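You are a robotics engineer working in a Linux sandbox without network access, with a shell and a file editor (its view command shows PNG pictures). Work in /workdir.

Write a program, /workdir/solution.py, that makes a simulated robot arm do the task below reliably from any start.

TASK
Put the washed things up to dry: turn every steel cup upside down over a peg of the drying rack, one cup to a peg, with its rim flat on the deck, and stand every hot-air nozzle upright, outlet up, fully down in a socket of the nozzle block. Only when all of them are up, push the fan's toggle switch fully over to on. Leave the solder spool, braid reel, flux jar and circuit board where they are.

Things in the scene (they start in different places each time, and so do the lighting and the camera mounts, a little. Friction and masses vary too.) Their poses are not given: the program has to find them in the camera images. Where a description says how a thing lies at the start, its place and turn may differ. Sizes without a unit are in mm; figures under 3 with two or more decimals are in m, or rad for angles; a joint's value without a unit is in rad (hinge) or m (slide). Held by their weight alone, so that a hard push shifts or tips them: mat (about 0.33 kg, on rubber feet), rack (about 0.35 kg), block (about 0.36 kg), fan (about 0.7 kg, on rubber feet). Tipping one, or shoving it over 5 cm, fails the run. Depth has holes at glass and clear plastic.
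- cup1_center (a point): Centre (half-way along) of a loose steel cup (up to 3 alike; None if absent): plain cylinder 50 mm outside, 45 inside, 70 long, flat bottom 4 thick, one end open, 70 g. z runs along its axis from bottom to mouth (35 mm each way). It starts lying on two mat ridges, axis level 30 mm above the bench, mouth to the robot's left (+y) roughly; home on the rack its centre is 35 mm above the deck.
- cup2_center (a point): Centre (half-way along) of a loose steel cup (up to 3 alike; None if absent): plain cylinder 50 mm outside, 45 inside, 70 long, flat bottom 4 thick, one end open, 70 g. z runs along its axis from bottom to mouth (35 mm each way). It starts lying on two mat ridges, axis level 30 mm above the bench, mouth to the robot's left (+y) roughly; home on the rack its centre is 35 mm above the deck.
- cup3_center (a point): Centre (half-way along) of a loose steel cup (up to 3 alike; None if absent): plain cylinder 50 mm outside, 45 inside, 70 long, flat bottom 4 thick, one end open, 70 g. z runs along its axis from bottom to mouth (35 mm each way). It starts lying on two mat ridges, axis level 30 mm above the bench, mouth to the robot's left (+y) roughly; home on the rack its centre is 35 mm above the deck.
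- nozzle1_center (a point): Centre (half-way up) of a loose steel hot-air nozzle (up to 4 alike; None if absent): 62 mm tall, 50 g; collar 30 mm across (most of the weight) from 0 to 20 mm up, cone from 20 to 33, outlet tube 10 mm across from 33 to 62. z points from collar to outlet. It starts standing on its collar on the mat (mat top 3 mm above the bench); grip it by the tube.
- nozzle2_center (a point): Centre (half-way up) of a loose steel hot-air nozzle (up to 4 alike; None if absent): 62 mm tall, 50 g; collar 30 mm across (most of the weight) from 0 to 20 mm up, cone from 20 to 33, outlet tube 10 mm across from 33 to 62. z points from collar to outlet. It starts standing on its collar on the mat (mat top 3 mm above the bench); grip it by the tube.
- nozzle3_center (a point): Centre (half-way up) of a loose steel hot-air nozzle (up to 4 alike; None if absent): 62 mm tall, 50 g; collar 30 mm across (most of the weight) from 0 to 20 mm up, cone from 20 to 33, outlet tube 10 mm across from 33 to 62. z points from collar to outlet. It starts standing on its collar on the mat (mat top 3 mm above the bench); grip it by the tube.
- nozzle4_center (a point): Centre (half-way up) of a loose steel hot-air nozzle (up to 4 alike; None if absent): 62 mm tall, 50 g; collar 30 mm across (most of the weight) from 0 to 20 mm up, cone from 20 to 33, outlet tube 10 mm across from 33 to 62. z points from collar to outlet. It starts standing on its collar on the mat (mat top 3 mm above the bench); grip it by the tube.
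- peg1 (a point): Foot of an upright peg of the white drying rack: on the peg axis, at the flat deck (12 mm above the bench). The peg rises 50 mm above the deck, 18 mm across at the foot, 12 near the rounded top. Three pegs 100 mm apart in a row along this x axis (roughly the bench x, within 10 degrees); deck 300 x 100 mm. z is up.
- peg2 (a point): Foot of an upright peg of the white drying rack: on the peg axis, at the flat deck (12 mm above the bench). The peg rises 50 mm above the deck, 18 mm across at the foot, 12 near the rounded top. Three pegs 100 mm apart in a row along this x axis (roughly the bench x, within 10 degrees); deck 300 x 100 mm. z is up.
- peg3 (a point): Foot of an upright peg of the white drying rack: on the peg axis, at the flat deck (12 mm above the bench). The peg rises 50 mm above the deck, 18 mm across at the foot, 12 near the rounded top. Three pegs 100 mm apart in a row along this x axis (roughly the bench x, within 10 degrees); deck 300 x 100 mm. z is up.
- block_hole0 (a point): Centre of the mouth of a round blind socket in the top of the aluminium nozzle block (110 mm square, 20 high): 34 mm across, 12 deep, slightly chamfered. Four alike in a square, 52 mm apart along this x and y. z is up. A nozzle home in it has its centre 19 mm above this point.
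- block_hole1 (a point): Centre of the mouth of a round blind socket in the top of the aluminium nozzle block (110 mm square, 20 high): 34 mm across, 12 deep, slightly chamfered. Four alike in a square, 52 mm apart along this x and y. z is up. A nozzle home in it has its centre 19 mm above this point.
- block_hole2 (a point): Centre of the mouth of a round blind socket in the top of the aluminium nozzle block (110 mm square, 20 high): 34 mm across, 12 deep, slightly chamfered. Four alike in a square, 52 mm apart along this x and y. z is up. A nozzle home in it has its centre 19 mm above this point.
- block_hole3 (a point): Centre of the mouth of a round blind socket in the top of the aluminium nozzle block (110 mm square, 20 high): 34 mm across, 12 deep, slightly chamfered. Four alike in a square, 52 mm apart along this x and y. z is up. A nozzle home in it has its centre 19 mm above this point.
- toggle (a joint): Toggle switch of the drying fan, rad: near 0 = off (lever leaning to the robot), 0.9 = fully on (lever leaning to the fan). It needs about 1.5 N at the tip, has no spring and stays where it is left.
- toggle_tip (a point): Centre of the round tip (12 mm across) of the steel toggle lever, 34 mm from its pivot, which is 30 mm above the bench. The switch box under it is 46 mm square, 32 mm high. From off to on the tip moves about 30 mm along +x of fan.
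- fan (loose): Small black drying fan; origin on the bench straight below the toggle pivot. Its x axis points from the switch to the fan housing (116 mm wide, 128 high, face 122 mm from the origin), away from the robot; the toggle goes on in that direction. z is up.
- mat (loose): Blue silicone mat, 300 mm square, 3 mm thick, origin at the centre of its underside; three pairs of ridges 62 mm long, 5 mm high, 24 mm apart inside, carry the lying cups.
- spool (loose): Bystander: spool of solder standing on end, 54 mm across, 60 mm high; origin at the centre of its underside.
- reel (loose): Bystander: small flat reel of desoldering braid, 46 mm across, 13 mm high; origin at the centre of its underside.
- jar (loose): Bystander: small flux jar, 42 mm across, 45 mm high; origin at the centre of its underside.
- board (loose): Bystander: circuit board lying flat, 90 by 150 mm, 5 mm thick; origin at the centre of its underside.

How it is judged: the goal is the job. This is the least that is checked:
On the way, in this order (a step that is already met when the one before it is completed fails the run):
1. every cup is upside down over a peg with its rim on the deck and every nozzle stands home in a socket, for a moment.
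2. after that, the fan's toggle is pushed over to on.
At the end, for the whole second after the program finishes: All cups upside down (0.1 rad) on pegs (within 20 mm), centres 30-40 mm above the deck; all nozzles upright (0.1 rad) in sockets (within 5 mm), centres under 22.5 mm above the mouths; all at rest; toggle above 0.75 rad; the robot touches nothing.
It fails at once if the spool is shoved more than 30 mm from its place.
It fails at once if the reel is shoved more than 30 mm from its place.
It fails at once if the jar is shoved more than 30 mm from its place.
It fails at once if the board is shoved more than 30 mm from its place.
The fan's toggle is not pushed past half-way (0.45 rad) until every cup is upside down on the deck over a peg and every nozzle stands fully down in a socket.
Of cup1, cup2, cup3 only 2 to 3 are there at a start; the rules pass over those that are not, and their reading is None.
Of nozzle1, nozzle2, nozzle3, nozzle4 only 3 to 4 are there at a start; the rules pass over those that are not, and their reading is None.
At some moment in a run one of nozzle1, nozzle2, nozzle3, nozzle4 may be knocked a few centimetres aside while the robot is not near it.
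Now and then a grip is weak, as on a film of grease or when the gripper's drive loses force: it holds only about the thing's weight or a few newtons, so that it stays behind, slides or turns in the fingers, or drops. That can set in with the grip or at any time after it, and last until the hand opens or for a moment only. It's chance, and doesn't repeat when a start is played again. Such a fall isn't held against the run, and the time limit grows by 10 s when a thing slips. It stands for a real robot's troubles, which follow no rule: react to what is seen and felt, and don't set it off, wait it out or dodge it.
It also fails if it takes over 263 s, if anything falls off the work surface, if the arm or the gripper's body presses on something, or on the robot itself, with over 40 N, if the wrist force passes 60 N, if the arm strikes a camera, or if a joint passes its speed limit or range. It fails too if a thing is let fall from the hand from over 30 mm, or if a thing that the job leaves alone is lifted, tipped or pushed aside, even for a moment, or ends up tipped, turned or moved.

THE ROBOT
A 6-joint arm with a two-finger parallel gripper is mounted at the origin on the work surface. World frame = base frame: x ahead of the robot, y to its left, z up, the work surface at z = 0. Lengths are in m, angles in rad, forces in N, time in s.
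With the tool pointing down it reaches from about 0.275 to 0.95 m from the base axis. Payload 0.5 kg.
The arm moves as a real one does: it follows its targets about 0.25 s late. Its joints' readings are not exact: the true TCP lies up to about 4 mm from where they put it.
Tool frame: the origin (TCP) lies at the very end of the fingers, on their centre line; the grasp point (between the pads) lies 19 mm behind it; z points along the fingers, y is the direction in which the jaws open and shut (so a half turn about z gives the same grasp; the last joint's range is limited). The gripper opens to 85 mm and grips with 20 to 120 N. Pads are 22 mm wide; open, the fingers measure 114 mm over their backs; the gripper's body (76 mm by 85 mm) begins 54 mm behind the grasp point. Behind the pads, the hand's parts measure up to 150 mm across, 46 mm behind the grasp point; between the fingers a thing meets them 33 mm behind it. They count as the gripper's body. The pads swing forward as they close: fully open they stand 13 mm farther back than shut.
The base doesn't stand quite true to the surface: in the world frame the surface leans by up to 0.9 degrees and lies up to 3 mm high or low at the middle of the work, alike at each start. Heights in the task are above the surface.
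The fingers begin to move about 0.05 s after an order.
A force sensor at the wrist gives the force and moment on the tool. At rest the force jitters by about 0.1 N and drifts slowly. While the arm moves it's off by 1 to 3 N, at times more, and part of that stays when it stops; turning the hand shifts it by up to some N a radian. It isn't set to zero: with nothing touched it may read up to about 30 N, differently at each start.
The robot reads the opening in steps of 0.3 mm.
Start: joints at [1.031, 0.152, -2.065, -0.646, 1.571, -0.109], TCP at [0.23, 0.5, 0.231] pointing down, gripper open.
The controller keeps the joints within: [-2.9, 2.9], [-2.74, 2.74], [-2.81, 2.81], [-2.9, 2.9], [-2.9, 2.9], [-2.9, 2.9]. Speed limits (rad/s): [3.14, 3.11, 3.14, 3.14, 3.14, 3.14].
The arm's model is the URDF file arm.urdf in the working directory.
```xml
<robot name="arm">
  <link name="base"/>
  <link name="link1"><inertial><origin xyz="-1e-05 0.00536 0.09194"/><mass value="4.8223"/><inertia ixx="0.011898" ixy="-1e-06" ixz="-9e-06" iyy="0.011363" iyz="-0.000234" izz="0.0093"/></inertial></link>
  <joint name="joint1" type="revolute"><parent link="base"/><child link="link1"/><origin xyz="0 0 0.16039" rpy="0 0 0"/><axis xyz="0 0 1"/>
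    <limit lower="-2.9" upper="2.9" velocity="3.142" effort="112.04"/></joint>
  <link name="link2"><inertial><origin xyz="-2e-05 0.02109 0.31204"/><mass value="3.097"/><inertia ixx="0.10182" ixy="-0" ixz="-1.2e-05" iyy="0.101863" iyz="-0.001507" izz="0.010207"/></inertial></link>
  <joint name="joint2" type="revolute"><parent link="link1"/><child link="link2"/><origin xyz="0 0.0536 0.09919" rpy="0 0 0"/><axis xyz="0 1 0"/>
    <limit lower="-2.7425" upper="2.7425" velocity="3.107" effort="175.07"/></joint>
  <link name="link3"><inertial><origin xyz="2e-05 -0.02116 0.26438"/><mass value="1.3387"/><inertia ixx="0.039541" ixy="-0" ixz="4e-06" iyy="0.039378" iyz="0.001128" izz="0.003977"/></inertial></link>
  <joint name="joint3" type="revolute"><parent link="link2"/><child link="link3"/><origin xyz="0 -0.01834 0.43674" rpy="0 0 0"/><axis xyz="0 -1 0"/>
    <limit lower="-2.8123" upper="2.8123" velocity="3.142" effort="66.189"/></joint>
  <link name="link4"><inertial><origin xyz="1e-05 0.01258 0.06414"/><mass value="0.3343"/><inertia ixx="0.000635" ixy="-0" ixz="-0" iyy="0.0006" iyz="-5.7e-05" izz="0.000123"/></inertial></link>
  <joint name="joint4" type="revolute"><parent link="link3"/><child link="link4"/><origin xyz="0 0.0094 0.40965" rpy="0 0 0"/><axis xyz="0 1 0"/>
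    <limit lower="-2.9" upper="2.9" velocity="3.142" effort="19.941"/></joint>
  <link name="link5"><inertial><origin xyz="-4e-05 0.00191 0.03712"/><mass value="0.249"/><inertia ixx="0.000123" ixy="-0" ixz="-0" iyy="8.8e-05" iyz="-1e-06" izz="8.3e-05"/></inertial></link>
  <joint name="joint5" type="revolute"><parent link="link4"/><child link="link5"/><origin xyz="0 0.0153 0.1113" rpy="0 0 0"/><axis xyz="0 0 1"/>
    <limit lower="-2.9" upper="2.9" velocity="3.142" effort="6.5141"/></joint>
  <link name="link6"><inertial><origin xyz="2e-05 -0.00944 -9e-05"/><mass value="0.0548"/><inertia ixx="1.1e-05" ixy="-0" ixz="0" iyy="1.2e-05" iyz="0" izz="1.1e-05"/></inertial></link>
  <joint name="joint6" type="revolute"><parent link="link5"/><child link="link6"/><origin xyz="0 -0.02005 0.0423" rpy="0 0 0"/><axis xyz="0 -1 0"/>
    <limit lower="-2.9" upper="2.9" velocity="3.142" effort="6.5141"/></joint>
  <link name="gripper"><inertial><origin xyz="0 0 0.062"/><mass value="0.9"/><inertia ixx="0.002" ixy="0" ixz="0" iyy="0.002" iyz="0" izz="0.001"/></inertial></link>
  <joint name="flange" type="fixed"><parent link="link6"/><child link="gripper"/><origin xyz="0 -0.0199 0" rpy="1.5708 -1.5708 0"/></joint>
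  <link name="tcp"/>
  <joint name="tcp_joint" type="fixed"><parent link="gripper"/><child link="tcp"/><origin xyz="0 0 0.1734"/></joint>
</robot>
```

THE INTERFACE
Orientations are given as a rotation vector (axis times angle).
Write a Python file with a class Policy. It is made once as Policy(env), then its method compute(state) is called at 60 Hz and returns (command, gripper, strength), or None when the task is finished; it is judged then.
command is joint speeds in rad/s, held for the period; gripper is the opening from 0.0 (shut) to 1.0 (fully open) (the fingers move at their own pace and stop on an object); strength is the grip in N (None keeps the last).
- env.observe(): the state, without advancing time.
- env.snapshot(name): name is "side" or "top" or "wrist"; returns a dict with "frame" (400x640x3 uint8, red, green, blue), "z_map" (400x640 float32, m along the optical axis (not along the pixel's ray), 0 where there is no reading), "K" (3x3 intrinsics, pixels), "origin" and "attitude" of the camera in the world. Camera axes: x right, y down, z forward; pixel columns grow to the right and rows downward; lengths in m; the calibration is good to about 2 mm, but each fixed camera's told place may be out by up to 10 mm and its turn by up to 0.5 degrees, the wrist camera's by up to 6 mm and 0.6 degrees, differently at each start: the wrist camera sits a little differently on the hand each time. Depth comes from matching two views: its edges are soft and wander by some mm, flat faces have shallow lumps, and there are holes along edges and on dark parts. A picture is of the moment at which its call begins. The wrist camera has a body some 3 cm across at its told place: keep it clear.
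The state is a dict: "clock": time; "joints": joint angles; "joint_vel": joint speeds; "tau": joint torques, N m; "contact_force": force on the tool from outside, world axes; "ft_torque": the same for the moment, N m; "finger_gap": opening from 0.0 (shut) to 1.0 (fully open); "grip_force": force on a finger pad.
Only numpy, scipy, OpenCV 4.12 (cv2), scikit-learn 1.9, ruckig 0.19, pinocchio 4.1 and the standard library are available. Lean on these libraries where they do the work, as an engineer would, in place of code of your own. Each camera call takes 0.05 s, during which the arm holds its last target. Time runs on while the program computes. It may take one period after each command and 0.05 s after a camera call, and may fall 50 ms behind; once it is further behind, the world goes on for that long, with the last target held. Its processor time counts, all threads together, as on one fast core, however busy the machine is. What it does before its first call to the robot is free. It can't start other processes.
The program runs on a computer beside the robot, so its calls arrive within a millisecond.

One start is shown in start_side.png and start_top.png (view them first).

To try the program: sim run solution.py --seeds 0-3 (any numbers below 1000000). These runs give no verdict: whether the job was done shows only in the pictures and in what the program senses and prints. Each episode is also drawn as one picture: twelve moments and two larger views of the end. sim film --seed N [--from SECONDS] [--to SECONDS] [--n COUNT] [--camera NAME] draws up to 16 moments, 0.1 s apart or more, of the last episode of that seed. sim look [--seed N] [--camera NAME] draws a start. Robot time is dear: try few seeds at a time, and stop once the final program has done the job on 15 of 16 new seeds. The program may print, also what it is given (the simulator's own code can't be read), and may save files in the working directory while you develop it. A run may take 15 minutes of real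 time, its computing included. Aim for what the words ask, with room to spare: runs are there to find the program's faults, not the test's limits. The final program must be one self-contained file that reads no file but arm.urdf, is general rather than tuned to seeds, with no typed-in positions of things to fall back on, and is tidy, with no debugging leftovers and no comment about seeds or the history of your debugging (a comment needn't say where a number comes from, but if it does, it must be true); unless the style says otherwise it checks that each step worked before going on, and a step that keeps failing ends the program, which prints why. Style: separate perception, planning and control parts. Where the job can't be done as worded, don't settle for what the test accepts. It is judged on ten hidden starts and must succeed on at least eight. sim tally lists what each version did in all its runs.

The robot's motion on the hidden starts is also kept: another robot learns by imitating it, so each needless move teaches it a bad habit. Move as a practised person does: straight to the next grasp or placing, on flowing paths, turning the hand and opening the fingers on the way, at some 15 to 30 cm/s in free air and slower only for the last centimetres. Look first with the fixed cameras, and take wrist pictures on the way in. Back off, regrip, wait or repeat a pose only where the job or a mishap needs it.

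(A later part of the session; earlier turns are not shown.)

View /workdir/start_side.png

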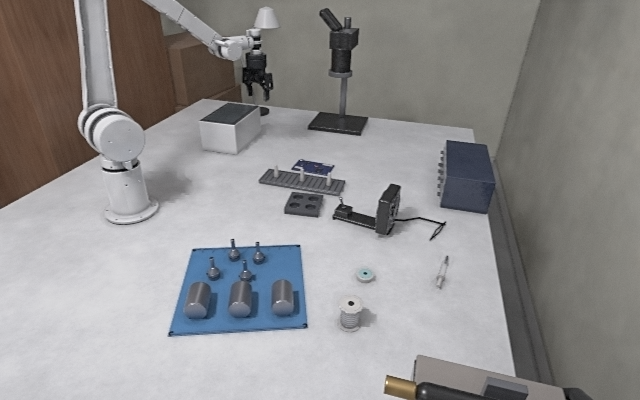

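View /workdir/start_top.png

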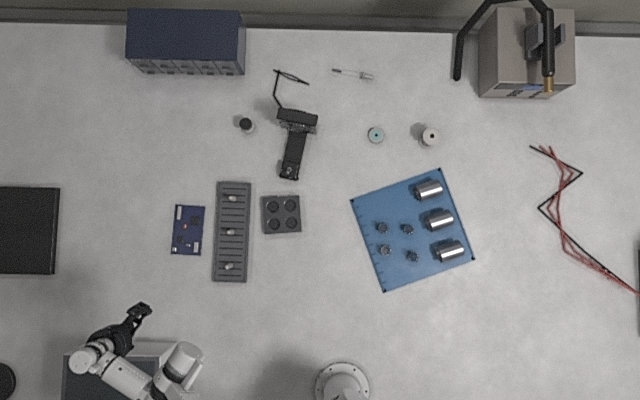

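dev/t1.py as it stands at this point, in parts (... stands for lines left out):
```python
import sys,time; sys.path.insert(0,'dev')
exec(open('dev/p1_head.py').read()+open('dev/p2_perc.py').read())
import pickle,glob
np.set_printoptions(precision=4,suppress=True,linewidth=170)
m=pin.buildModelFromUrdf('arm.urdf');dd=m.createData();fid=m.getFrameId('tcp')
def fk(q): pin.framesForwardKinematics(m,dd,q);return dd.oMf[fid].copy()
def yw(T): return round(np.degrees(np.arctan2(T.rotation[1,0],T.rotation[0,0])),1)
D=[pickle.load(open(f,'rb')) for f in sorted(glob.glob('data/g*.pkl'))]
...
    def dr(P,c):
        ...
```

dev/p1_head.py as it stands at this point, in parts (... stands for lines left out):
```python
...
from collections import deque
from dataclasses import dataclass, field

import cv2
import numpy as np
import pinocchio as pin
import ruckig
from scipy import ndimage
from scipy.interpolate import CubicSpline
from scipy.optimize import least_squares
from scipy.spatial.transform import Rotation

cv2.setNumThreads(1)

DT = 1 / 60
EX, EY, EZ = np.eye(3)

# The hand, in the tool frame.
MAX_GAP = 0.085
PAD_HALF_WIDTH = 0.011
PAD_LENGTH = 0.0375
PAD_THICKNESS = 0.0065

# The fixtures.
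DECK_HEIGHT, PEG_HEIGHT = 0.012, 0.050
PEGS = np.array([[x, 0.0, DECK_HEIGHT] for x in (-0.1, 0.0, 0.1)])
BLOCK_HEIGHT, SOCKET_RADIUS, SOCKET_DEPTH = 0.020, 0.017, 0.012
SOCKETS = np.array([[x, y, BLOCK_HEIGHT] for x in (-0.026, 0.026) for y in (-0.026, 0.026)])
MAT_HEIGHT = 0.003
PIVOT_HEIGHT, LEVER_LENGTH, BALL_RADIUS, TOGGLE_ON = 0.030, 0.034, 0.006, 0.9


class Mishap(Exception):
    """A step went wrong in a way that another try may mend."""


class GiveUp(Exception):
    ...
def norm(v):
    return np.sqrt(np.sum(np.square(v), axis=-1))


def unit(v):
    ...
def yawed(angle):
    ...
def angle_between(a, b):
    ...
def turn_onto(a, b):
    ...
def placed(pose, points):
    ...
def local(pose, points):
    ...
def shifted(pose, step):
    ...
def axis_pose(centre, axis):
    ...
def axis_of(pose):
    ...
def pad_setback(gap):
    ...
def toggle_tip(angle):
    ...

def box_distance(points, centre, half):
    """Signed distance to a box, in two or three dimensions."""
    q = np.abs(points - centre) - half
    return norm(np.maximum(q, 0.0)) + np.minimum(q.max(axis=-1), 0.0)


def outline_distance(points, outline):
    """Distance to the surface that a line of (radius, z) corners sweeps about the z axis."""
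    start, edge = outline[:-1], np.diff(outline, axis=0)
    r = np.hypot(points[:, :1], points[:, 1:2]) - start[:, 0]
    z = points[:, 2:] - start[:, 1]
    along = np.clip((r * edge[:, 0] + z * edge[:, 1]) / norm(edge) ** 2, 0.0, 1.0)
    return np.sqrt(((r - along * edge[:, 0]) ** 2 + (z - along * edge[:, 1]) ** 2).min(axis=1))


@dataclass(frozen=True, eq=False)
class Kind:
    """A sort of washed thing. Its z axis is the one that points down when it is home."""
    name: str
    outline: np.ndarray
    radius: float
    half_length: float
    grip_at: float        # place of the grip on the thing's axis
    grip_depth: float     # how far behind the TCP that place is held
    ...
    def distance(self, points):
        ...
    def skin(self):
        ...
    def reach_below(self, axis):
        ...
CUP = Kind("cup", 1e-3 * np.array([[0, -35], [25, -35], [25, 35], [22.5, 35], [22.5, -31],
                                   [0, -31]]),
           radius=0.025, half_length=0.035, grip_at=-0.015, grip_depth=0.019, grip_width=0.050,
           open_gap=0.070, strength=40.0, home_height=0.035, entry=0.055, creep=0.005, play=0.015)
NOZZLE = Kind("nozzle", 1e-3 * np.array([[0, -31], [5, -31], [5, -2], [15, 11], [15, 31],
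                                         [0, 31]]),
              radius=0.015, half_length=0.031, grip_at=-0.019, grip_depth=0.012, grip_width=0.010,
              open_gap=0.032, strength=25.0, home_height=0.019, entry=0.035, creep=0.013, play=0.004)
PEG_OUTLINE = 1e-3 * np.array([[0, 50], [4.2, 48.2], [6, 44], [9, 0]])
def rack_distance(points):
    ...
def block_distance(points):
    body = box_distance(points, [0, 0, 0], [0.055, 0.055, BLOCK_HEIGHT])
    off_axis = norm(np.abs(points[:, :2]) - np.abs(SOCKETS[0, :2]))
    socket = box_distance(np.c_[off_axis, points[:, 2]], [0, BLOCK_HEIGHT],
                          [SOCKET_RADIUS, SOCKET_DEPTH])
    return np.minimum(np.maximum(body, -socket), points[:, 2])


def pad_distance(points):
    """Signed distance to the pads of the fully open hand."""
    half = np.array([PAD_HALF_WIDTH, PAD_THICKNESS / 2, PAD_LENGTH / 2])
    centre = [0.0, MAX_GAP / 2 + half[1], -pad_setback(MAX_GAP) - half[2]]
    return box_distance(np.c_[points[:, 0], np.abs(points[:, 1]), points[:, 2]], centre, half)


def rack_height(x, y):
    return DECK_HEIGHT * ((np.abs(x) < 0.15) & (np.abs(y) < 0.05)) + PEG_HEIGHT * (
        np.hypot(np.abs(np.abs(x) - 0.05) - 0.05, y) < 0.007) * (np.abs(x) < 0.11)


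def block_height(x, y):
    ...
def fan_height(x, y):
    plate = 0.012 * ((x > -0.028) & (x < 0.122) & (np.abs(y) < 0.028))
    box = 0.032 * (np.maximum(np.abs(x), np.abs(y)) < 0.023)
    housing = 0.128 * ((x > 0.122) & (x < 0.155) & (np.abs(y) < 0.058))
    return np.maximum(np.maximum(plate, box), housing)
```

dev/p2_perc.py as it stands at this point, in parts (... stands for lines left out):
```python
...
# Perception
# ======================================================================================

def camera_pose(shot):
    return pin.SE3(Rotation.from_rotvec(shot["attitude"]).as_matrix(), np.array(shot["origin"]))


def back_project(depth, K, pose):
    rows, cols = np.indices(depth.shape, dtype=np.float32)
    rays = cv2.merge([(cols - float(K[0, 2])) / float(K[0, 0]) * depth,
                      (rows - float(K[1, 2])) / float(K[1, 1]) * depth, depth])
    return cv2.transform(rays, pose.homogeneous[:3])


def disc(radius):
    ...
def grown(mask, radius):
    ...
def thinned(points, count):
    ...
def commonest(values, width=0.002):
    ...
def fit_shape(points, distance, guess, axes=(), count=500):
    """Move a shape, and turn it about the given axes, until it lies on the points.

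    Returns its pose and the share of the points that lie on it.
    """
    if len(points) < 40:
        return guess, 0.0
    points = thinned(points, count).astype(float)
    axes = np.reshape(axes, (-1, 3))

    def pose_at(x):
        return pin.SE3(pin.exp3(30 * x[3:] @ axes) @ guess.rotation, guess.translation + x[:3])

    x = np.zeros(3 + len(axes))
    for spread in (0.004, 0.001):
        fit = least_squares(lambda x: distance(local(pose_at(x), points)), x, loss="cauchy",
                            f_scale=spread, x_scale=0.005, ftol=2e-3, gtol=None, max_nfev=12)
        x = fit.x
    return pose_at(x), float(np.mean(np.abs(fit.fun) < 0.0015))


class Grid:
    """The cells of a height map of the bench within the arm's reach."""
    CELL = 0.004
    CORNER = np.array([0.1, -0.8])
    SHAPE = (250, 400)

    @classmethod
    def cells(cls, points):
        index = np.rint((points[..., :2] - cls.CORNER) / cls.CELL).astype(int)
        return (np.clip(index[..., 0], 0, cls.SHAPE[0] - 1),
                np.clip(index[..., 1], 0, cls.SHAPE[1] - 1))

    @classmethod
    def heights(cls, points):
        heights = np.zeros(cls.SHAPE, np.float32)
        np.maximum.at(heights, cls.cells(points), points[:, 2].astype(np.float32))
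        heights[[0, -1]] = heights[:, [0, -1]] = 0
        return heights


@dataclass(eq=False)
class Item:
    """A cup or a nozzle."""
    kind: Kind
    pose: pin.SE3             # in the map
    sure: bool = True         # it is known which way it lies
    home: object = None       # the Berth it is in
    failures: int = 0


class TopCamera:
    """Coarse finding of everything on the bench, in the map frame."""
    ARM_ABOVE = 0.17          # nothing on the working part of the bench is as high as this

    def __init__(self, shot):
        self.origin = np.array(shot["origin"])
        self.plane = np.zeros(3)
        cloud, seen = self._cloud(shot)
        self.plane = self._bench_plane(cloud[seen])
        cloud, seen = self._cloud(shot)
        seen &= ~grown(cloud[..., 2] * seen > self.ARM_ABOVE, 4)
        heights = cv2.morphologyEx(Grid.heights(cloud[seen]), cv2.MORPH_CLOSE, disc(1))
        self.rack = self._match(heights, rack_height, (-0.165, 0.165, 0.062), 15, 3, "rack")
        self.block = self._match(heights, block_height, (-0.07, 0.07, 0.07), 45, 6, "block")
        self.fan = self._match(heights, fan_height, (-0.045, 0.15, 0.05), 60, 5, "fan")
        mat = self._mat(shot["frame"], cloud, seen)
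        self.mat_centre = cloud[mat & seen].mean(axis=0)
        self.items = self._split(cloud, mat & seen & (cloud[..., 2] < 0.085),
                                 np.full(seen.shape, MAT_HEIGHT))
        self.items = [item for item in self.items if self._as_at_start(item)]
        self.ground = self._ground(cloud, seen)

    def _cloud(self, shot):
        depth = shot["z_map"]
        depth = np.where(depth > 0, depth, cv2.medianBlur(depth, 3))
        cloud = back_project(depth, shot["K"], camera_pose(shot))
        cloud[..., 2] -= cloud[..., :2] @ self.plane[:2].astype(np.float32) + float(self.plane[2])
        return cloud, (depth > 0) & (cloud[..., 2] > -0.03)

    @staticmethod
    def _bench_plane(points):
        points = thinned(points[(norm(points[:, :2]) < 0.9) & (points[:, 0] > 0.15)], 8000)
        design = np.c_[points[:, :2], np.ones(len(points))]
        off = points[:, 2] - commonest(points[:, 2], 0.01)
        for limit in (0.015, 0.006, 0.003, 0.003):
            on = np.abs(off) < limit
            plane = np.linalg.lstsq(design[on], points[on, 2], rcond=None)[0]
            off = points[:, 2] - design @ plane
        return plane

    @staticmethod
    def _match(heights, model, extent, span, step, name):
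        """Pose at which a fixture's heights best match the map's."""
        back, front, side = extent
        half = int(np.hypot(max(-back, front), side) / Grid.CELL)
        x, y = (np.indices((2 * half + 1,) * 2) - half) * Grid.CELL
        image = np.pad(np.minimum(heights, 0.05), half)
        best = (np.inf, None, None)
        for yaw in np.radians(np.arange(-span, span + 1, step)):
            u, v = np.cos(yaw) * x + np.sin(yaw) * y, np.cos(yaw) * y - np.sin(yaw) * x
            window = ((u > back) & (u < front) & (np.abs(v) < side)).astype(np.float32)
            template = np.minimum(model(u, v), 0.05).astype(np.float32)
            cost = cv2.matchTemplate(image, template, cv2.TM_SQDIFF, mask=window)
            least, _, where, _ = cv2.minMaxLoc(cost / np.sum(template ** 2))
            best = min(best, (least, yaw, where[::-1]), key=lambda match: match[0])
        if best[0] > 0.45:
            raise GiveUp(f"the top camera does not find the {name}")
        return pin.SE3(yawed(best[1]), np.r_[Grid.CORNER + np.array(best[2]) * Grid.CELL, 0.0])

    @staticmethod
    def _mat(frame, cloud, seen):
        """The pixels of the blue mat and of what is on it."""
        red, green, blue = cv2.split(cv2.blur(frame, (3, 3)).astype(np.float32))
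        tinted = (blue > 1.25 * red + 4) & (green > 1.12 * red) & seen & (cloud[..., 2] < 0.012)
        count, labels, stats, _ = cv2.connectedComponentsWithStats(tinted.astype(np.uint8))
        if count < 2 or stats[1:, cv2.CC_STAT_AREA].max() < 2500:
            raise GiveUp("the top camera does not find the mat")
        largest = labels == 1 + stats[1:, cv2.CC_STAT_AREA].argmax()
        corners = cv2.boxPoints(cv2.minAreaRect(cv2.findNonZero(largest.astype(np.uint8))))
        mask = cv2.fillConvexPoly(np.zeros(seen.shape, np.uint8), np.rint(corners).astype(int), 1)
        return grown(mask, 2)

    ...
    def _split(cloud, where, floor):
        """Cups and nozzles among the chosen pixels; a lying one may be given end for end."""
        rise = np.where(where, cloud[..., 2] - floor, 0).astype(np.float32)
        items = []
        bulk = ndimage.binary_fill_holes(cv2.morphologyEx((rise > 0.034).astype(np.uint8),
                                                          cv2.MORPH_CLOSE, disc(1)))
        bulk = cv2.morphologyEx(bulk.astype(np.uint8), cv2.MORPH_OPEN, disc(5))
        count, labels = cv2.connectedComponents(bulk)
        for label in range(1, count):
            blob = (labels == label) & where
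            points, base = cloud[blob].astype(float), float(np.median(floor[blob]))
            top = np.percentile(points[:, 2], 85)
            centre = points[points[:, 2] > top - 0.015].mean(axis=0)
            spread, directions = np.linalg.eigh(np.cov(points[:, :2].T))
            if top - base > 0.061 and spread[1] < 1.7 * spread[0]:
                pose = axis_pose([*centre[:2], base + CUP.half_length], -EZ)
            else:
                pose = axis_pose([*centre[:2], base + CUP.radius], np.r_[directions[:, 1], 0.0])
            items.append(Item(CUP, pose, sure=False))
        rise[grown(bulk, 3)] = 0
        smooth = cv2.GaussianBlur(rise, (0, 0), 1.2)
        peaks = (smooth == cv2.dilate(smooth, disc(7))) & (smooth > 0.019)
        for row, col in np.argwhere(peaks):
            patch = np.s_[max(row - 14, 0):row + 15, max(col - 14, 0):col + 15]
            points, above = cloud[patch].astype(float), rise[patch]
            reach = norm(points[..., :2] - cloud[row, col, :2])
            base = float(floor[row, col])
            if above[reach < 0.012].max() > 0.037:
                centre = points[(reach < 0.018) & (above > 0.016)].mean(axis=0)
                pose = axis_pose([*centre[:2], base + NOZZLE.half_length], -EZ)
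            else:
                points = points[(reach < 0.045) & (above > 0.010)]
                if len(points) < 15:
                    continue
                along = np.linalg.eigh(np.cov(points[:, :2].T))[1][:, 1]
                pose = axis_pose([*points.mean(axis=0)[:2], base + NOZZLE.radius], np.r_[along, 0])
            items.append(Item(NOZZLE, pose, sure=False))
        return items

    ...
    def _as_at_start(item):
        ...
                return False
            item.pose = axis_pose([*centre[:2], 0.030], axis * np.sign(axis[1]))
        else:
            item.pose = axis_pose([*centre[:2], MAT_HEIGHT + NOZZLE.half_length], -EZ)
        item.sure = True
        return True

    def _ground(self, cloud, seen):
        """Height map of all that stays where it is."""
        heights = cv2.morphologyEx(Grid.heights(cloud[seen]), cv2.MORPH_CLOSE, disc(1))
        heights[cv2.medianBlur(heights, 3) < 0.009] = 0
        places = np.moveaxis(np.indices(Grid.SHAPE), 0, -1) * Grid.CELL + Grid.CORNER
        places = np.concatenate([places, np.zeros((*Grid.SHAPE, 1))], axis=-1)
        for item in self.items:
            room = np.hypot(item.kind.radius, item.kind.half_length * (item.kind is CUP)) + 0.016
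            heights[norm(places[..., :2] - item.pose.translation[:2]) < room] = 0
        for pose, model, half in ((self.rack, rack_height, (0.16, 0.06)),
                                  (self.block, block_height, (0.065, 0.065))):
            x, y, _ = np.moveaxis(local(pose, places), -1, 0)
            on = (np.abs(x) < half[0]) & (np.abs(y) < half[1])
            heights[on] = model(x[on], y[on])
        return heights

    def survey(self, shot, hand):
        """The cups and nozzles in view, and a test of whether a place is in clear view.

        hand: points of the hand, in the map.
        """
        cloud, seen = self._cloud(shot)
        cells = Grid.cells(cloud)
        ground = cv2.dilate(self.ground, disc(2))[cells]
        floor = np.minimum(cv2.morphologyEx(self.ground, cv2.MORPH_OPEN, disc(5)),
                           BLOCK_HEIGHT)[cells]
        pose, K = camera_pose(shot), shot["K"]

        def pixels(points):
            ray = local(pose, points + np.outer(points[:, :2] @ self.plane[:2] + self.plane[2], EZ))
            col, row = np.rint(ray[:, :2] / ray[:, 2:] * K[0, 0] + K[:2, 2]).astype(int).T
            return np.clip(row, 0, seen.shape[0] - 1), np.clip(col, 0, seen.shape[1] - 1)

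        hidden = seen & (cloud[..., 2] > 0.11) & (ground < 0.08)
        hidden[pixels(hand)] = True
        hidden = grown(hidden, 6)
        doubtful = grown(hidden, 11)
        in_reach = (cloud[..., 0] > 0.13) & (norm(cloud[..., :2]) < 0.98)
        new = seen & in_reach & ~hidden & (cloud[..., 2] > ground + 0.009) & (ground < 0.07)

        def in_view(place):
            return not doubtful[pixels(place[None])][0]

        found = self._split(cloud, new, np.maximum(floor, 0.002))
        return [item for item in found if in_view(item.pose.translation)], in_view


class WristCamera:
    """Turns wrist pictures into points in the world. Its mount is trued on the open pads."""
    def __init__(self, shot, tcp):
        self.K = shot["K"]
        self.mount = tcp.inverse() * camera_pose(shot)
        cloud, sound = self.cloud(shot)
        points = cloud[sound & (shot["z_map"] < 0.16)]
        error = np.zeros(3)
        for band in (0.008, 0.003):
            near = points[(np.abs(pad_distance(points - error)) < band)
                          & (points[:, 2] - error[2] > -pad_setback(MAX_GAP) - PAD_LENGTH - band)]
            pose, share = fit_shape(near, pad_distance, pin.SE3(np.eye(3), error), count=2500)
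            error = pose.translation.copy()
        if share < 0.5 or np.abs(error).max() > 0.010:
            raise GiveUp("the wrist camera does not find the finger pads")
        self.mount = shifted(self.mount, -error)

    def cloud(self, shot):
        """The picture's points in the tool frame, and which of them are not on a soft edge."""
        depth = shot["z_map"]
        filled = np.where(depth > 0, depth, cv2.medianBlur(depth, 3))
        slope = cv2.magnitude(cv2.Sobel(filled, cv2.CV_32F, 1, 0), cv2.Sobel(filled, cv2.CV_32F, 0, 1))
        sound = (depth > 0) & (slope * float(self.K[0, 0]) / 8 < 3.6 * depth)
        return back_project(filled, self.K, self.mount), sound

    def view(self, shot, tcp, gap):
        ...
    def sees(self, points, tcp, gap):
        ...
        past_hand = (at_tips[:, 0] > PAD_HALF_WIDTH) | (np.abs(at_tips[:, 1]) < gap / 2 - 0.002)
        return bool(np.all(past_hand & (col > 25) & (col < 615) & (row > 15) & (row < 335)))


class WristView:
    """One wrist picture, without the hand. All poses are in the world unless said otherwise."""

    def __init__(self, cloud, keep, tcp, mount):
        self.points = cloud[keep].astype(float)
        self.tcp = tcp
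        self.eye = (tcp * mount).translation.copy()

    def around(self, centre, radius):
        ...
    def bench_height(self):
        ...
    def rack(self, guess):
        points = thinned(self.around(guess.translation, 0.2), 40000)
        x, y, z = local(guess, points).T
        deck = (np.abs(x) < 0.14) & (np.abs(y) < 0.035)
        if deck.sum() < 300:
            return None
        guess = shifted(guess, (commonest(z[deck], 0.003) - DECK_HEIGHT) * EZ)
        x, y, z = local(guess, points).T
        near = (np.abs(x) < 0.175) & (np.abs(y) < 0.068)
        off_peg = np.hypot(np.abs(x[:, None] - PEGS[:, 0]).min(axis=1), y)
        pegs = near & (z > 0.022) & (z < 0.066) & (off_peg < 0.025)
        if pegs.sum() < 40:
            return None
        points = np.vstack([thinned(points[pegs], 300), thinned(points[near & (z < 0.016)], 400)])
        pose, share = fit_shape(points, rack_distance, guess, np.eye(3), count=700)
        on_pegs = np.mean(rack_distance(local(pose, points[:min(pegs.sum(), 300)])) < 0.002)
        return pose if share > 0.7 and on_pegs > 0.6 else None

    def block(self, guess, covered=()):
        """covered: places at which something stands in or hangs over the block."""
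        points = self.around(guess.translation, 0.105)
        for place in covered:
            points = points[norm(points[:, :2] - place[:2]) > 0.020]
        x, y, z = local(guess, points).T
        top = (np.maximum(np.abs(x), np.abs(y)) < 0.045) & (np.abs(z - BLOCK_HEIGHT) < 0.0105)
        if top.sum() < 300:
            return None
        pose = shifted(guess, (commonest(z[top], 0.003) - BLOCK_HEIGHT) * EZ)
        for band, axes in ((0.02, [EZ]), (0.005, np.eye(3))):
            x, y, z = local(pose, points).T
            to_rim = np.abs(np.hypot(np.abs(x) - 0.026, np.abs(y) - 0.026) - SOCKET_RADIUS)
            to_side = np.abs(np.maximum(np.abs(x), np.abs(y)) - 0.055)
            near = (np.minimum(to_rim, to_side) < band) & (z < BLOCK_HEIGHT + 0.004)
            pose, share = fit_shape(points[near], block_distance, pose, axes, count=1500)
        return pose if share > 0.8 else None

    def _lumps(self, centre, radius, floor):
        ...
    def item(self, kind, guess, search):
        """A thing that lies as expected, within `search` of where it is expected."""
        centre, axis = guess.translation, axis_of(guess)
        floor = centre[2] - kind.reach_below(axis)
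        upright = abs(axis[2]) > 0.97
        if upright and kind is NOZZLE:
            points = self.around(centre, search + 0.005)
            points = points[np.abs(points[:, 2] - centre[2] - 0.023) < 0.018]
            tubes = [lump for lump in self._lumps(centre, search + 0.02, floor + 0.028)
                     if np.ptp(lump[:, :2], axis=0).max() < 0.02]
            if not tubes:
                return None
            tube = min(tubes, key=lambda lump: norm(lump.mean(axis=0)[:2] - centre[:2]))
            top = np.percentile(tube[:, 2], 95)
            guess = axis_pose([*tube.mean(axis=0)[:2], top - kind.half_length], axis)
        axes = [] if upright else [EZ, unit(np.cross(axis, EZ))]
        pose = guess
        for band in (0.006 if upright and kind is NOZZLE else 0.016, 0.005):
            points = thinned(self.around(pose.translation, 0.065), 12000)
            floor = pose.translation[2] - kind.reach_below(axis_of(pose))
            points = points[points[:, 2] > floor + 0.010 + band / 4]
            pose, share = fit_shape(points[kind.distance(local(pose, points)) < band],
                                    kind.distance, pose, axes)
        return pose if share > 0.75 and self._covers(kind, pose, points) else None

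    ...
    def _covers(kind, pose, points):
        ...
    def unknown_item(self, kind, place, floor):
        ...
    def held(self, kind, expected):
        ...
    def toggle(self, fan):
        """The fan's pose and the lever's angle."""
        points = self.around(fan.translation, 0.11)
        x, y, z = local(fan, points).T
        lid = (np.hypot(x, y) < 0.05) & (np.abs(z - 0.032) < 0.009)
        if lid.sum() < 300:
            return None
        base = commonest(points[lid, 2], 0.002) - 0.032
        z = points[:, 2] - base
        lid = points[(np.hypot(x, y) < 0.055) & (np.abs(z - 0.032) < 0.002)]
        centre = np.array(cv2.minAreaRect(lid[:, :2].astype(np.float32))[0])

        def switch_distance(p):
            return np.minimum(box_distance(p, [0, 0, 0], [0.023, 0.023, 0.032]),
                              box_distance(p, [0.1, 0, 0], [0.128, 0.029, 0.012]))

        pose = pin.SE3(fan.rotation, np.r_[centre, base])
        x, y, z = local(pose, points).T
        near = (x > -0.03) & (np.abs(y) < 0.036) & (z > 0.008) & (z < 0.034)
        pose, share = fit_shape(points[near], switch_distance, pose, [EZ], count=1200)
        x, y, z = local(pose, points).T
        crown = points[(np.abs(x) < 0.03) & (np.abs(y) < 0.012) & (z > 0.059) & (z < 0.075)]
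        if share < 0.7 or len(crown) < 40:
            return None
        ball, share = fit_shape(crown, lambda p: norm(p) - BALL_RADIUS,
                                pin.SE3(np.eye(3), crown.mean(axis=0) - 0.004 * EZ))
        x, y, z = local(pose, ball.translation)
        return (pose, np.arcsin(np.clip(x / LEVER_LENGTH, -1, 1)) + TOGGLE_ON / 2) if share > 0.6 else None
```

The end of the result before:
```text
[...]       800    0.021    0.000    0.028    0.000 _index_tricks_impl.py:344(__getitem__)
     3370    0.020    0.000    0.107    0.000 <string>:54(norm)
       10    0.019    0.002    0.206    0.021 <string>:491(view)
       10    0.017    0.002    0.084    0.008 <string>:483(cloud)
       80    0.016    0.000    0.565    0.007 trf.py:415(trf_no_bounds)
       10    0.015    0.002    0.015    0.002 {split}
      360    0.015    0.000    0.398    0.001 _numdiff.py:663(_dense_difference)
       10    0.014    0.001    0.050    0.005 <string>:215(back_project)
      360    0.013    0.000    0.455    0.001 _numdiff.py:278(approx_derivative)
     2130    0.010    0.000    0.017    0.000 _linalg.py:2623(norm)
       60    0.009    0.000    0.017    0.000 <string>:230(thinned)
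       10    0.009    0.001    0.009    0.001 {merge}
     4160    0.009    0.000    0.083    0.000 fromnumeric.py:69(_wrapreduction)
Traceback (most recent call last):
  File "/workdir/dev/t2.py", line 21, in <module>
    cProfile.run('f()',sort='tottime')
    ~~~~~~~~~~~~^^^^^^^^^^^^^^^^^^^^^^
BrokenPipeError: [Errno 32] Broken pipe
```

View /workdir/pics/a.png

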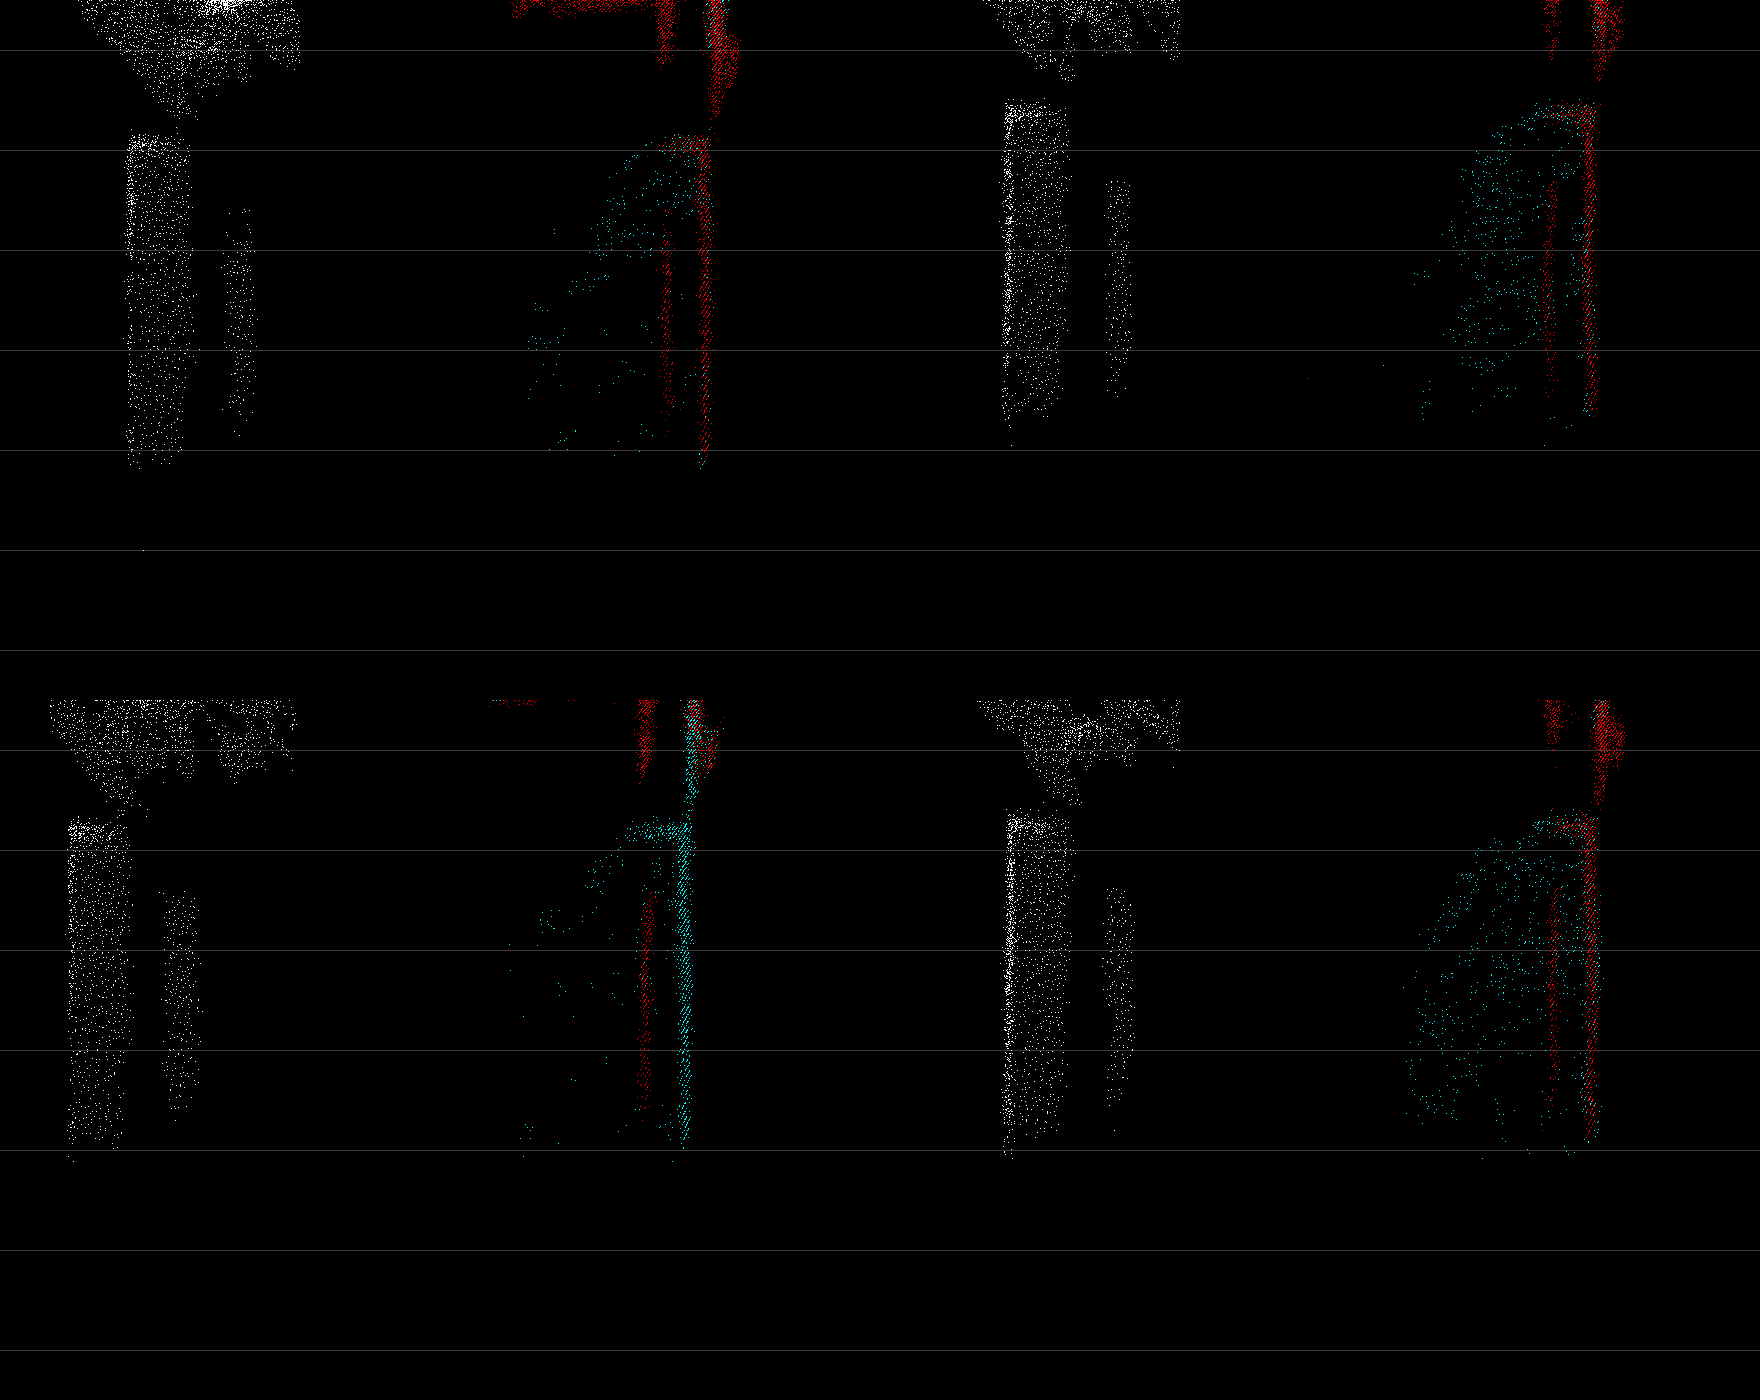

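```bash
cd /workdir; python - <<'E'
import re
def sub(f,a,b):
    s=open(f).read(); assert a in s,(f,a); open(f,'w').write(s.replace(a,b))
def between(f,a,b,new):
    s=open(f).read(); i=s.index(a); j=s.index(b,i); open(f,'w').write(s[:i]+new+s[j:])
H='dev/p1_head.py';P='dev/p2_perc.py'
sub(H,'np.sqrt(np.sum(np.square(v), axis=-1))','np.sqrt(np.einsum("...i,...i", v, v))')
between(H,'    q = np.abs(points - centre) - half','\n\ndef outline_distance','''    beyond = np.ascontiguousarray((np.abs(points - centre) - half).T)
    return np.sqrt(np.square(np.maximum(beyond, 0)).sum(axis=0)) + np.minimum(beyond.max(axis=0), 0)
''')
between(H,'    start, edge = outline[:-1]','\n\n@dataclass','''    start, edge = outline[:-1], outline[1:] - outline[:-1]
    r = np.hypot(points[:, 0], points[:, 1]) - start[:, :1]
    z = points[:, 2] - start[:, 1:]
    along = np.clip((r * edge[:, :1] + z * edge[:, 1:]) / norm(edge)[:, None] ** 2, 0.0, 1.0)
    return np.sqrt(((r - along * edge[:, :1]) ** 2 + (z - along * edge[:, 1:]) ** 2).min(axis=0))
''')
between(H,'def pad_distance','def rack_height','''def switch_distance(points):
    return np.minimum(box_distance(points, [0, 0, 0], [0.023, 0.023, SWITCH_HEIGHT]),
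                      box_distance(points, [0.1, 0, 0], [0.128, 0.029, FAN_PLATE_HEIGHT]))


''')
sub(H,'MAT_HEIGHT = 0.003\n','MAT_HEIGHT = 0.003\nSWITCH_HEIGHT, FAN_PLATE_HEIGHT = 0.032, 0.012\n')
sub(H,'plate = 0.012 *','plate = FAN_PLATE_HEIGHT *');sub(H,'box = 0.032 *','box = SWITCH_HEIGHT *')
sub(H,'PAD_THICKNESS = 0.0065\n','')
sub(H,'from scipy import ndimage\n','from scipy import ndimage\n')
between(P,'        def switch_distance','        pose = pin.SE3(fan.rotation','')
between(P,'def back_project','def disc','''def pixel_rays(shot):
    K = shot["K"]
    rows, cols = np.indices(shot["z_map"].shape)
    return np.float32((cols - K[0, 2]) / K[0, 0]), np.float32((rows - K[1, 2]) / K[1, 1])


def back_project(depth, rays, pose):
    return cv2.transform(cv2.merge([rays[0] * depth, rays[1] * depth, depth]), pose.homogeneous[:3])


def without_specks(depth):
    return np.where(depth > 0, depth, cv2.medianBlur(depth, 3))


''')
sub(P,'        self.origin = np.array(shot["origin"])\n','        self.rays = pixel_rays(shot)\n')
between(P,'        depth = shot["z_map"]\n        depth = np.where','        cloud[..., 2] -=','''        depth = without_specks(shot["z_map"])
        cloud = back_project(depth, self.rays, camera_pose(shot))
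''')
between(P,'        self.rack = self._match','    def _cloud','''        self.rack = self._match(heights, rack_height, (-0.165, 0.165, 0.062), 12, 4, "rack")
        self.block = self._match(heights, block_height, (-0.07, 0.07, 0.07), 40, 10, "block")
        self.fan = self._match(heights, fan_height, (-0.045, 0.15, 0.05), 56, 8, "fan")
        mat, along_ridges = self._mat(shot["frame"], cloud, seen)
        self.mat_centre = cloud[mat & seen].mean(axis=0)
        low = seen & ~grown(seen & (cloud[..., 2] > 0.09), 5)
        self.items = self._split(cloud, mat & low, np.full(seen.shape, MAT_HEIGHT))
        for item in self.items:
            x, y, _ = item.pose.translation
            item.sure = True
            if item.kind is CUP:
                item.pose = axis_pose([x, y, 0.030], along_ridges)
            else:
                item.pose = axis_pose([x, y, MAT_HEIGHT + NOZZLE.half_length], -EZ)
        self.ground = self._ground(cloud, seen)
        self.wide_ground = cv2.dilate(self.ground, disc(3))
        self.floor = np.clip(cv2.morphologyEx(cv2.morphologyEx(self.ground, cv2.MORPH_CLOSE, disc(5)),
                                              cv2.MORPH_OPEN, disc(5)), 0.002, BLOCK_HEIGHT)

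''')
between(P,'    @staticmethod\n    def _as_at_start','    def _ground','')
between(P,'        back, front, side = extent','    @staticmethod\n    def _mat','''        back, front, side = extent

        def best_match(image, cell, yaws):
            half = int(np.hypot(max(-back, front), side) / cell)
            x, y = (np.indices((2 * half + 1,) * 2) - half) * cell
            image, matches = np.pad(image, half), []
            for yaw in yaws:
                u, v = np.cos(yaw) * x + np.sin(yaw) * y, np.cos(yaw) * y - np.sin(yaw) * x
                window = np.float32((u > back) & (u < front) & (np.abs(v) < side))
                template = np.float32(np.minimum(model(u, v), 0.05)) * window
                cost = cv2.matchTemplate(image, template, cv2.TM_SQDIFF, mask=window)
                least, _, where, _ = cv2.minMaxLoc(cost / np.sum(template ** 2))
                matches.append((least, yaw, where[::-1]))
            return min(matches)

        heights = np.minimum(heights, 0.05)
        _, yaw, where = best_match(cv2.blur(heights, (3, 3))[::3, ::3], 3 * Grid.CELL,
                                   np.radians(np.arange(-span, span + 1, step)))
        first = np.maximum(3 * np.array(where) - 48, 0)
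        cost, yaw, where = best_match(heights[first[0]:first[0] + 97, first[1]:first[1] + 97], Grid.CELL,
                                      yaw + np.radians(step) * np.linspace(-2 / 3, 2 / 3, 5))
        if cost > 0.45:
            raise GiveUp(f"the top camera does not find the {name}")
        return pin.SE3(yawed(yaw), np.r_[Grid.CORNER + (first + where) * Grid.CELL, 0.0])

''')
sub(P,'"""The pixels of the blue mat and of what is on it."""','"""The pixels of the blue mat with what is on it, and its side that runs nearest to +y."""')
sub(P,'''        return grown(mask, 2)
''','''        outline = cv2.boxPoints(cv2.minAreaRect(np.ascontiguousarray(cloud[largest][:, :2])))
        side = max(outline - np.roll(outline, 1, axis=0), key=lambda side: side[1] / norm(side))
        return mask > 0, unit(np.r_[side, 0.0])
''')
between(P,'        bulk = ndimage.binary_fill','        smooth = cv2.Gauss','''        tall = cv2.morphologyEx(np.uint8(rise > 0.034), cv2.MORPH_CLOSE, disc(1))
        cv2.drawContours(tall, cv2.findContours(tall, cv2.RETR_EXTERNAL, cv2.CHAIN_APPROX_SIMPLE)[0],
                         -1, 1, cv2.FILLED)
        bulk = cv2.morphologyEx(tall, cv2.MORPH_OPEN, disc(5))
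        count, labels = cv2.connectedComponents(bulk)
        for label in range(1, count):
            blob = (labels == label) & where
            points, base = cloud[blob].astype(float), float(np.median(floor[blob]))
            top = np.percentile(points[:, 2], 85)
            centre = points[points[:, 2] > top - 0.020].mean(axis=0)
            spread, directions = np.linalg.eigh(np.cov(points[:, :2].T))
            if top - base > 0.061 and spread[1] < 1.7 * spread[0]:
                pose = axis_pose([*centre[:2], base + CUP.half_length], -EZ)
            else:
                pose = axis_pose([*centre[:2], base + CUP.radius], np.r_[directions[:, 1], 0.0])
            items.append(Item(CUP, pose, sure=False))
        rise[grown(bulk, 2)] = 0
        beside_cup = grown(bulk, 5)
''')
sub(P,'& (smooth > 0.019)\n','& (smooth > 0.019) & ~beside_cup\n')
between(P,'        cells = Grid.cells(cloud)','        pose, K = camera','''        cells = Grid.cells(cloud)
        ground = self.wide_ground[cells]
''')
sub(P,'''(ground < 0.07)

''','''(ground < 0.04)
        new &= ~grown(ground > 0.075, 6)

''')
sub(P,'self._split(cloud, new, np.maximum(floor, 0.002))','self._split(cloud, new, self.floor[cells])')
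sub(P,'in_reach = (cloud[..., 0] > 0.13) & (norm(cloud[..., :2]) < 0.98)','in_reach = (cloud[..., 0] > 0.17) & (np.hypot(cloud[..., 0], cloud[..., 1]) < 0.95)')
between(P,'        self.K = shot["K"]\n        self.mount','    def sees','''        self.K, self.rays = shot["K"], pixel_rays(shot)
        self.mount = tcp.inverse() * camera_pose(shot)
        cloud, sound = self._cloud(shot)
        self.mount = shifted(self.mount, -self._pad_error(cloud[sound & (shot["z_map"] < 0.16)]))

    @staticmethod
    def _pad_error(points):
        """How far the pads' sides, inner edges and rear ends are seen from where they are."""
        x, y, z = points.astype(float).T
        rear = -pad_setback(MAX_GAP) - PAD_LENGTH
        midway = (np.abs(np.abs(y) - 0.046) < 0.012) & (np.abs(z - rear - 0.017) < 0.008)
        if min(np.sum(midway & (y > 0)), np.sum(midway & (y < 0))) < 100:
            raise GiveUp("the wrist camera does not find the finger pads")
        side = commonest(x[midway], 0.001)
        on_side = midway & (np.abs(x - side) < 0.001)
        middle = (np.percentile(y[on_side & (y > 0)], 5) + np.percentile(y[on_side & (y < 0)], 95)) / 2
        ledge = ((np.abs(np.abs(y - middle) - MAX_GAP / 2 - 0.003) < 0.002)
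                 & (np.abs(x - side + 0.003) < 0.002) & (np.abs(z - rear) < 0.009))
        along = commonest(z[ledge], 0.001) - rear if ledge.sum() > 20 else 0.0
        return np.array([side - PAD_HALF_WIDTH, middle, along])

    def _cloud(self, shot):
        """The picture's points in the tool frame, and which of them are not on a soft edge."""
        depth = without_specks(shot["z_map"])
        slope = cv2.magnitude(cv2.Sobel(depth, cv2.CV_32F, 1, 0), cv2.Sobel(depth, cv2.CV_32F, 0, 1))
        sound = slope * float(self.K[0, 0] / 8 / 3.6) < shot["z_map"]
        return back_project(depth, self.rays, self.mount), sound

    def view(self, shot, tcp, gap):
        cloud, sound = self._cloud(shot)
        tips, inner, outer = 0.002 - pad_setback(gap), gap / 2 - 0.0015, gap / 2 + 0.017
        hand = cv2.inRange(cloud, (-0.04, -0.09, -0.12), (0.04, 0.09, -0.054))
        for low, high in ((inner, outer), (-outer, -inner)):
            hand |= cv2.inRange(cloud, (-0.014, low, -0.06), (0.014, high, tips))
        for low, high in ((inner, 0.09), (-0.09, -inner)):
            hand |= cv2.inRange(cloud, (-0.024, low, -0.06), (0.024, high, tips - 0.036))
        keep = np.uint8(sound) & ~cv2.dilate(hand, disc(2))
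        return WristView(cv2.transform(cloud, tcp.homogeneous[:3]), keep, tcp)

''')
between(P,'    def __init__(self, cloud, keep, tcp, mount)','        x, y, z = local(guess, points).T\n        deck','''    def __init__(self, cloud, keep, tcp):
        self.cloud, self.keep, self.tcp = cloud, keep, tcp

    def around(self, centre, reach, count=20000):
        """Points within a square about a place."""
        x, y = map(float, centre[:2])
        inside = cv2.inRange(self.cloud, (x - reach, y - reach, -1), (x + reach, y + reach, 1))
        chosen = np.flatnonzero((inside & self.keep).view(bool))
        return self.cloud.reshape(-1, 3)[thinned(chosen, count)].astype(float)

    def bench_height(self):
        return commonest(self.around(self.tcp.translation, 0.3, 4000)[:, 2], 0.004)

    def rack(self, guess):
        points = self.around(guess.translation, 0.175)
''')
sub(P,'points = self.around(guess.translation, 0.105)','points = self.around(guess.translation, 0.09, 14000)')
sub(P,'count=1500)','count=1000)')
sub(P,'thinned(self.around(pose.translation, 0.065), 12000)','self.around(pose.translation, 0.055, 8000)')
sub(P,'''            points = self.around(centre, search + 0.005)
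            points = points[np.abs(points[:, 2] - centre[2] - 0.023) < 0.018]
''','')
sub(P,'''        if pegs.sum() < 40:
            return None''','''        if pegs.sum() < 40 or np.ptp(x[pegs]) < 0.06:
            return None''')
E
python dev/t1.py
```

```text
0.248 0.015 0.054 mount [ 4.7238 -1.6929 -0.5452] [(array([0.452, 0.38 ]), np.float64(-1.3)), (array([0.476, 0.18 ]), np.float64(0.0)), (array([0.664, 0.176]), np.float64(-8.0))] ['c', 'c', 'n', 'n', 'n'] ['c', 'c', 'n', 'n', 'n', 'n', 'n']
0.212 0.016 0.058 mount [-0.1956 -0.8701  3.1786] [(array([0.524, 0.312]), np.float64(1.3)), (array([0.44 , 0.156]), np.float64(-3.3)), (array([0.608, 0.08 ]), np.float64(-21.3))] ['c', 'c', 'n', 'n', 'n'] ['c', 'c', 'n', 'n', 'n', 'n']
0.261 0.013 0.045 mount [2.5784 3.5871 1.2869] [(array([0.44, 0.3 ]), np.float64(5.3)), (array([0.456, 0.148]), np.float64(-6.7)), (array([0.664, 0.192]), np.float64(-29.3))] ['c', 'c', 'c', 'n', 'n', 'n'] ['c', 'c', 'c', 'n', 'n', 'n', 'n']
0.3 0.018 0.055 mount [ 3.4042 -2.5863  2.2081] [(array([0.448, 0.372]), np.float64(-2.7)), (array([0.504, 0.14 ]), np.float64(-3.3)), (array([0.676, 0.176]), np.float64(-37.3))] ['c', 'c', 'n', 'n', 'n', 'n'] ['c', 'c', 'n', 'n', 'n', 'n', 'n']
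0.193 0.019 0.045 mount [-1.0655 -0.5711 -3.8997] [(array([0.46 , 0.292]), np.float64(5.3)), (array([0.516, 0.128]), np.float64(-3.3)), (array([0.632, 0.108]), np.float64(-18.7))] ['c', 'c', 'n', 'n', 'n'] ['c', 'c', 'n', 'n', 'n']
0.223 0.012 0.03 mount [-4.0291 -2.0277 -2.3213] [(array([0.464, 0.224]), np.float64(-1.3)), (array([0.528, 0.08 ]), np.float64(3.3)), (array([0.656, 0.052]), np.float64(-21.3))] ['c', 'c', 'n', 'n', 'n', 'n'] ['c', 'c', 'n', 'n', 'n', 'n', 'n']
0.143 0.009 0.023 mount [ 0.3337 -2.4352  5.169 ] [(array([0.484, 0.308]), np.float64(0.0)), (array([0.456, 0.172]), np.float64(-3.3)), (array([ 0.624, -0.016]), np.float64(-10.7))] ['c', 'c', 'n', 'n', 'n', 'n'] ['c', 'c', 'n', 'n', 'n', 'n', 'n', 'n']
0.162 0.008 0.03 mount [0.3108 1.1291 1.7444] [(array([0.524, 0.236]), np.float64(-2.7)), (array([0.536, 0.048]), np.float64(-6.7)), (array([0.668, 0.108]), np.float64(-24.0))] ['c', 'c', 'n', 'n', 'n', 'n'] ['c', 'c', 'n', 'n', 'n', 'n', 'n']
[ 0.0742  0.0099 -0.1436]
start 0.012 0.003963924711570144
    rack 0.034 [0.4386 0.3776 0.0026] -0.9 [ 0.0088 -0.0014  1.    ] 
    block 0.02 [0.4667 0.1752 0.002 ] -0.5 [ 0.0107 -0.0016  0.9999] 
block_mov 0.007 0.0010811487445607781
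    rack 0.036 [0.437  0.3789 0.0017] -1.0 [ 0.0112 -0.      0.9999] 
    block 0.022 [0.4653 0.1762 0.0011] -0.5 [ 0.012  -0.0007  0.9999] 
block 0.007 0.00023679395962972194
    block 0.024 [0.4644 0.1766 0.0008] -0.6 [ 0.0131 -0.0015  0.9999] 
    nozzle3 0.015 [0.4673 0.0184 0.0344] 0.0 [ 0.  0. -1.] 
noz_mov 0.008 0.001771550567355007
    block 0.022 [0.4643 0.1775 0.0003] -0.7 [ 0.0123 -0.0019  0.9999] 
    cup0 0.03 [ 0.6092 -0.1898  0.0284] -7.2 [ 0.1241  0.9923 -0.0041] 
    cup1 0.026 [ 0.5131 -0.1786  0.0312] -6.8 [0.1188 0.9929 0.0016] 
    nozzle3 0.017 [0.4667 0.0193 0.0335] 0.0 [ 0.  0. -1.] 
    nozzle4 0.015 [ 0.4574 -0.0914  0.0335] 0.0 [ 0.  0. -1.] 
noz 0.007 0.0014403198729269207
    cup0 0.018 [ 0.6093 -0.189   0.0282] -7.1 [0.1258 0.9917 0.025 ] 
    cup1 0.027 [ 0.5144 -0.1788  0.0286] -6.5 [0.1148 0.9934 0.0073] 
    nozzle3 0.017 [0.4667 0.0198 0.0335] 0.0 [ 0.  0. -1.] 
    nozzle4 0.017 [ 0.4575 -0.0907  0.0332] 0.0 [ 0.  0. -1.] 
cup_mov 0.007 0.002412572270259261
    cup0 0.025 [ 0.6101 -0.1905  0.0307] -6.4 [0.1137 0.9934 0.0132] 
    cup1 0.022 [ 0.5144 -0.1768  0.0292] -6.5 [0.1142 0.9934 0.0086] 
    nozzle2 0.017 [ 0.6345 -0.1109  0.0326] 0.0 [ 0.  0. -1.] 
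    nozzle3 0.015 [0.4675 0.0209 0.0344] 0.0 [ 0.  0. -1.] 
    nozzle4 0.015 [ 0.458  -0.0896  0.0336] 0.0 [ 0.  0. -1.] 
cup 0.009 0.002827307442203164
    cup0 0.028 [ 0.6106 -0.1889  0.0311] -7.3 [ 0.1252  0.9921 -0.0095] 
    cup1 0.026 [ 0.5149 -0.1773  0.0296] -7.0 [0.1223 0.9924 0.0095] 
    nozzle2 0.014 [ 0.6351 -0.111   0.0331] 0.0 [ 0.  0. -1.] 
    nozzle3 0.013 [0.4685 0.0214 0.0352] 0.0 [ 0.  0. -1.] 
    nozzle4 0.013 [ 0.4583 -0.0894  0.0342] 0.0 [ 0.  0. -1.] 
tog_mov 0.007 -0.000737890979507938
    block 0.021 [0.4645 0.177  0.0009] -0.4 [ 0.0082 -0.0036  1.    ] 
    tog 0.016 [ 0.6557  0.1752 -0.0007] -7.8 [0. 0. 1.] 0.10907257659638353
    nozzle2 0.016 [ 0.6345 -0.1128  0.032 ] 0.0 [ 0.  0. -1.] 
tog 0.008 -0.0010998414363712072
    tog 0.014 [ 0.6582  0.1756 -0.0012] -8.1 [0. 0. 1.] 0.04664641768152944
[ 0.6163 -0.1902  0.03  ] [0.1208 0.9927 0.    ]
[ 0.5253 -0.1802  0.03  ] [0.1208 0.9927 0.    ]
[ 0.643  -0.1108  0.034 ] [ 0.  0. -1.]
[0.4812 0.0208 0.034 ] [ 0.  0. -1.]
[ 0.4675 -0.0898  0.034 ] [ 0.  0. -1.]
```

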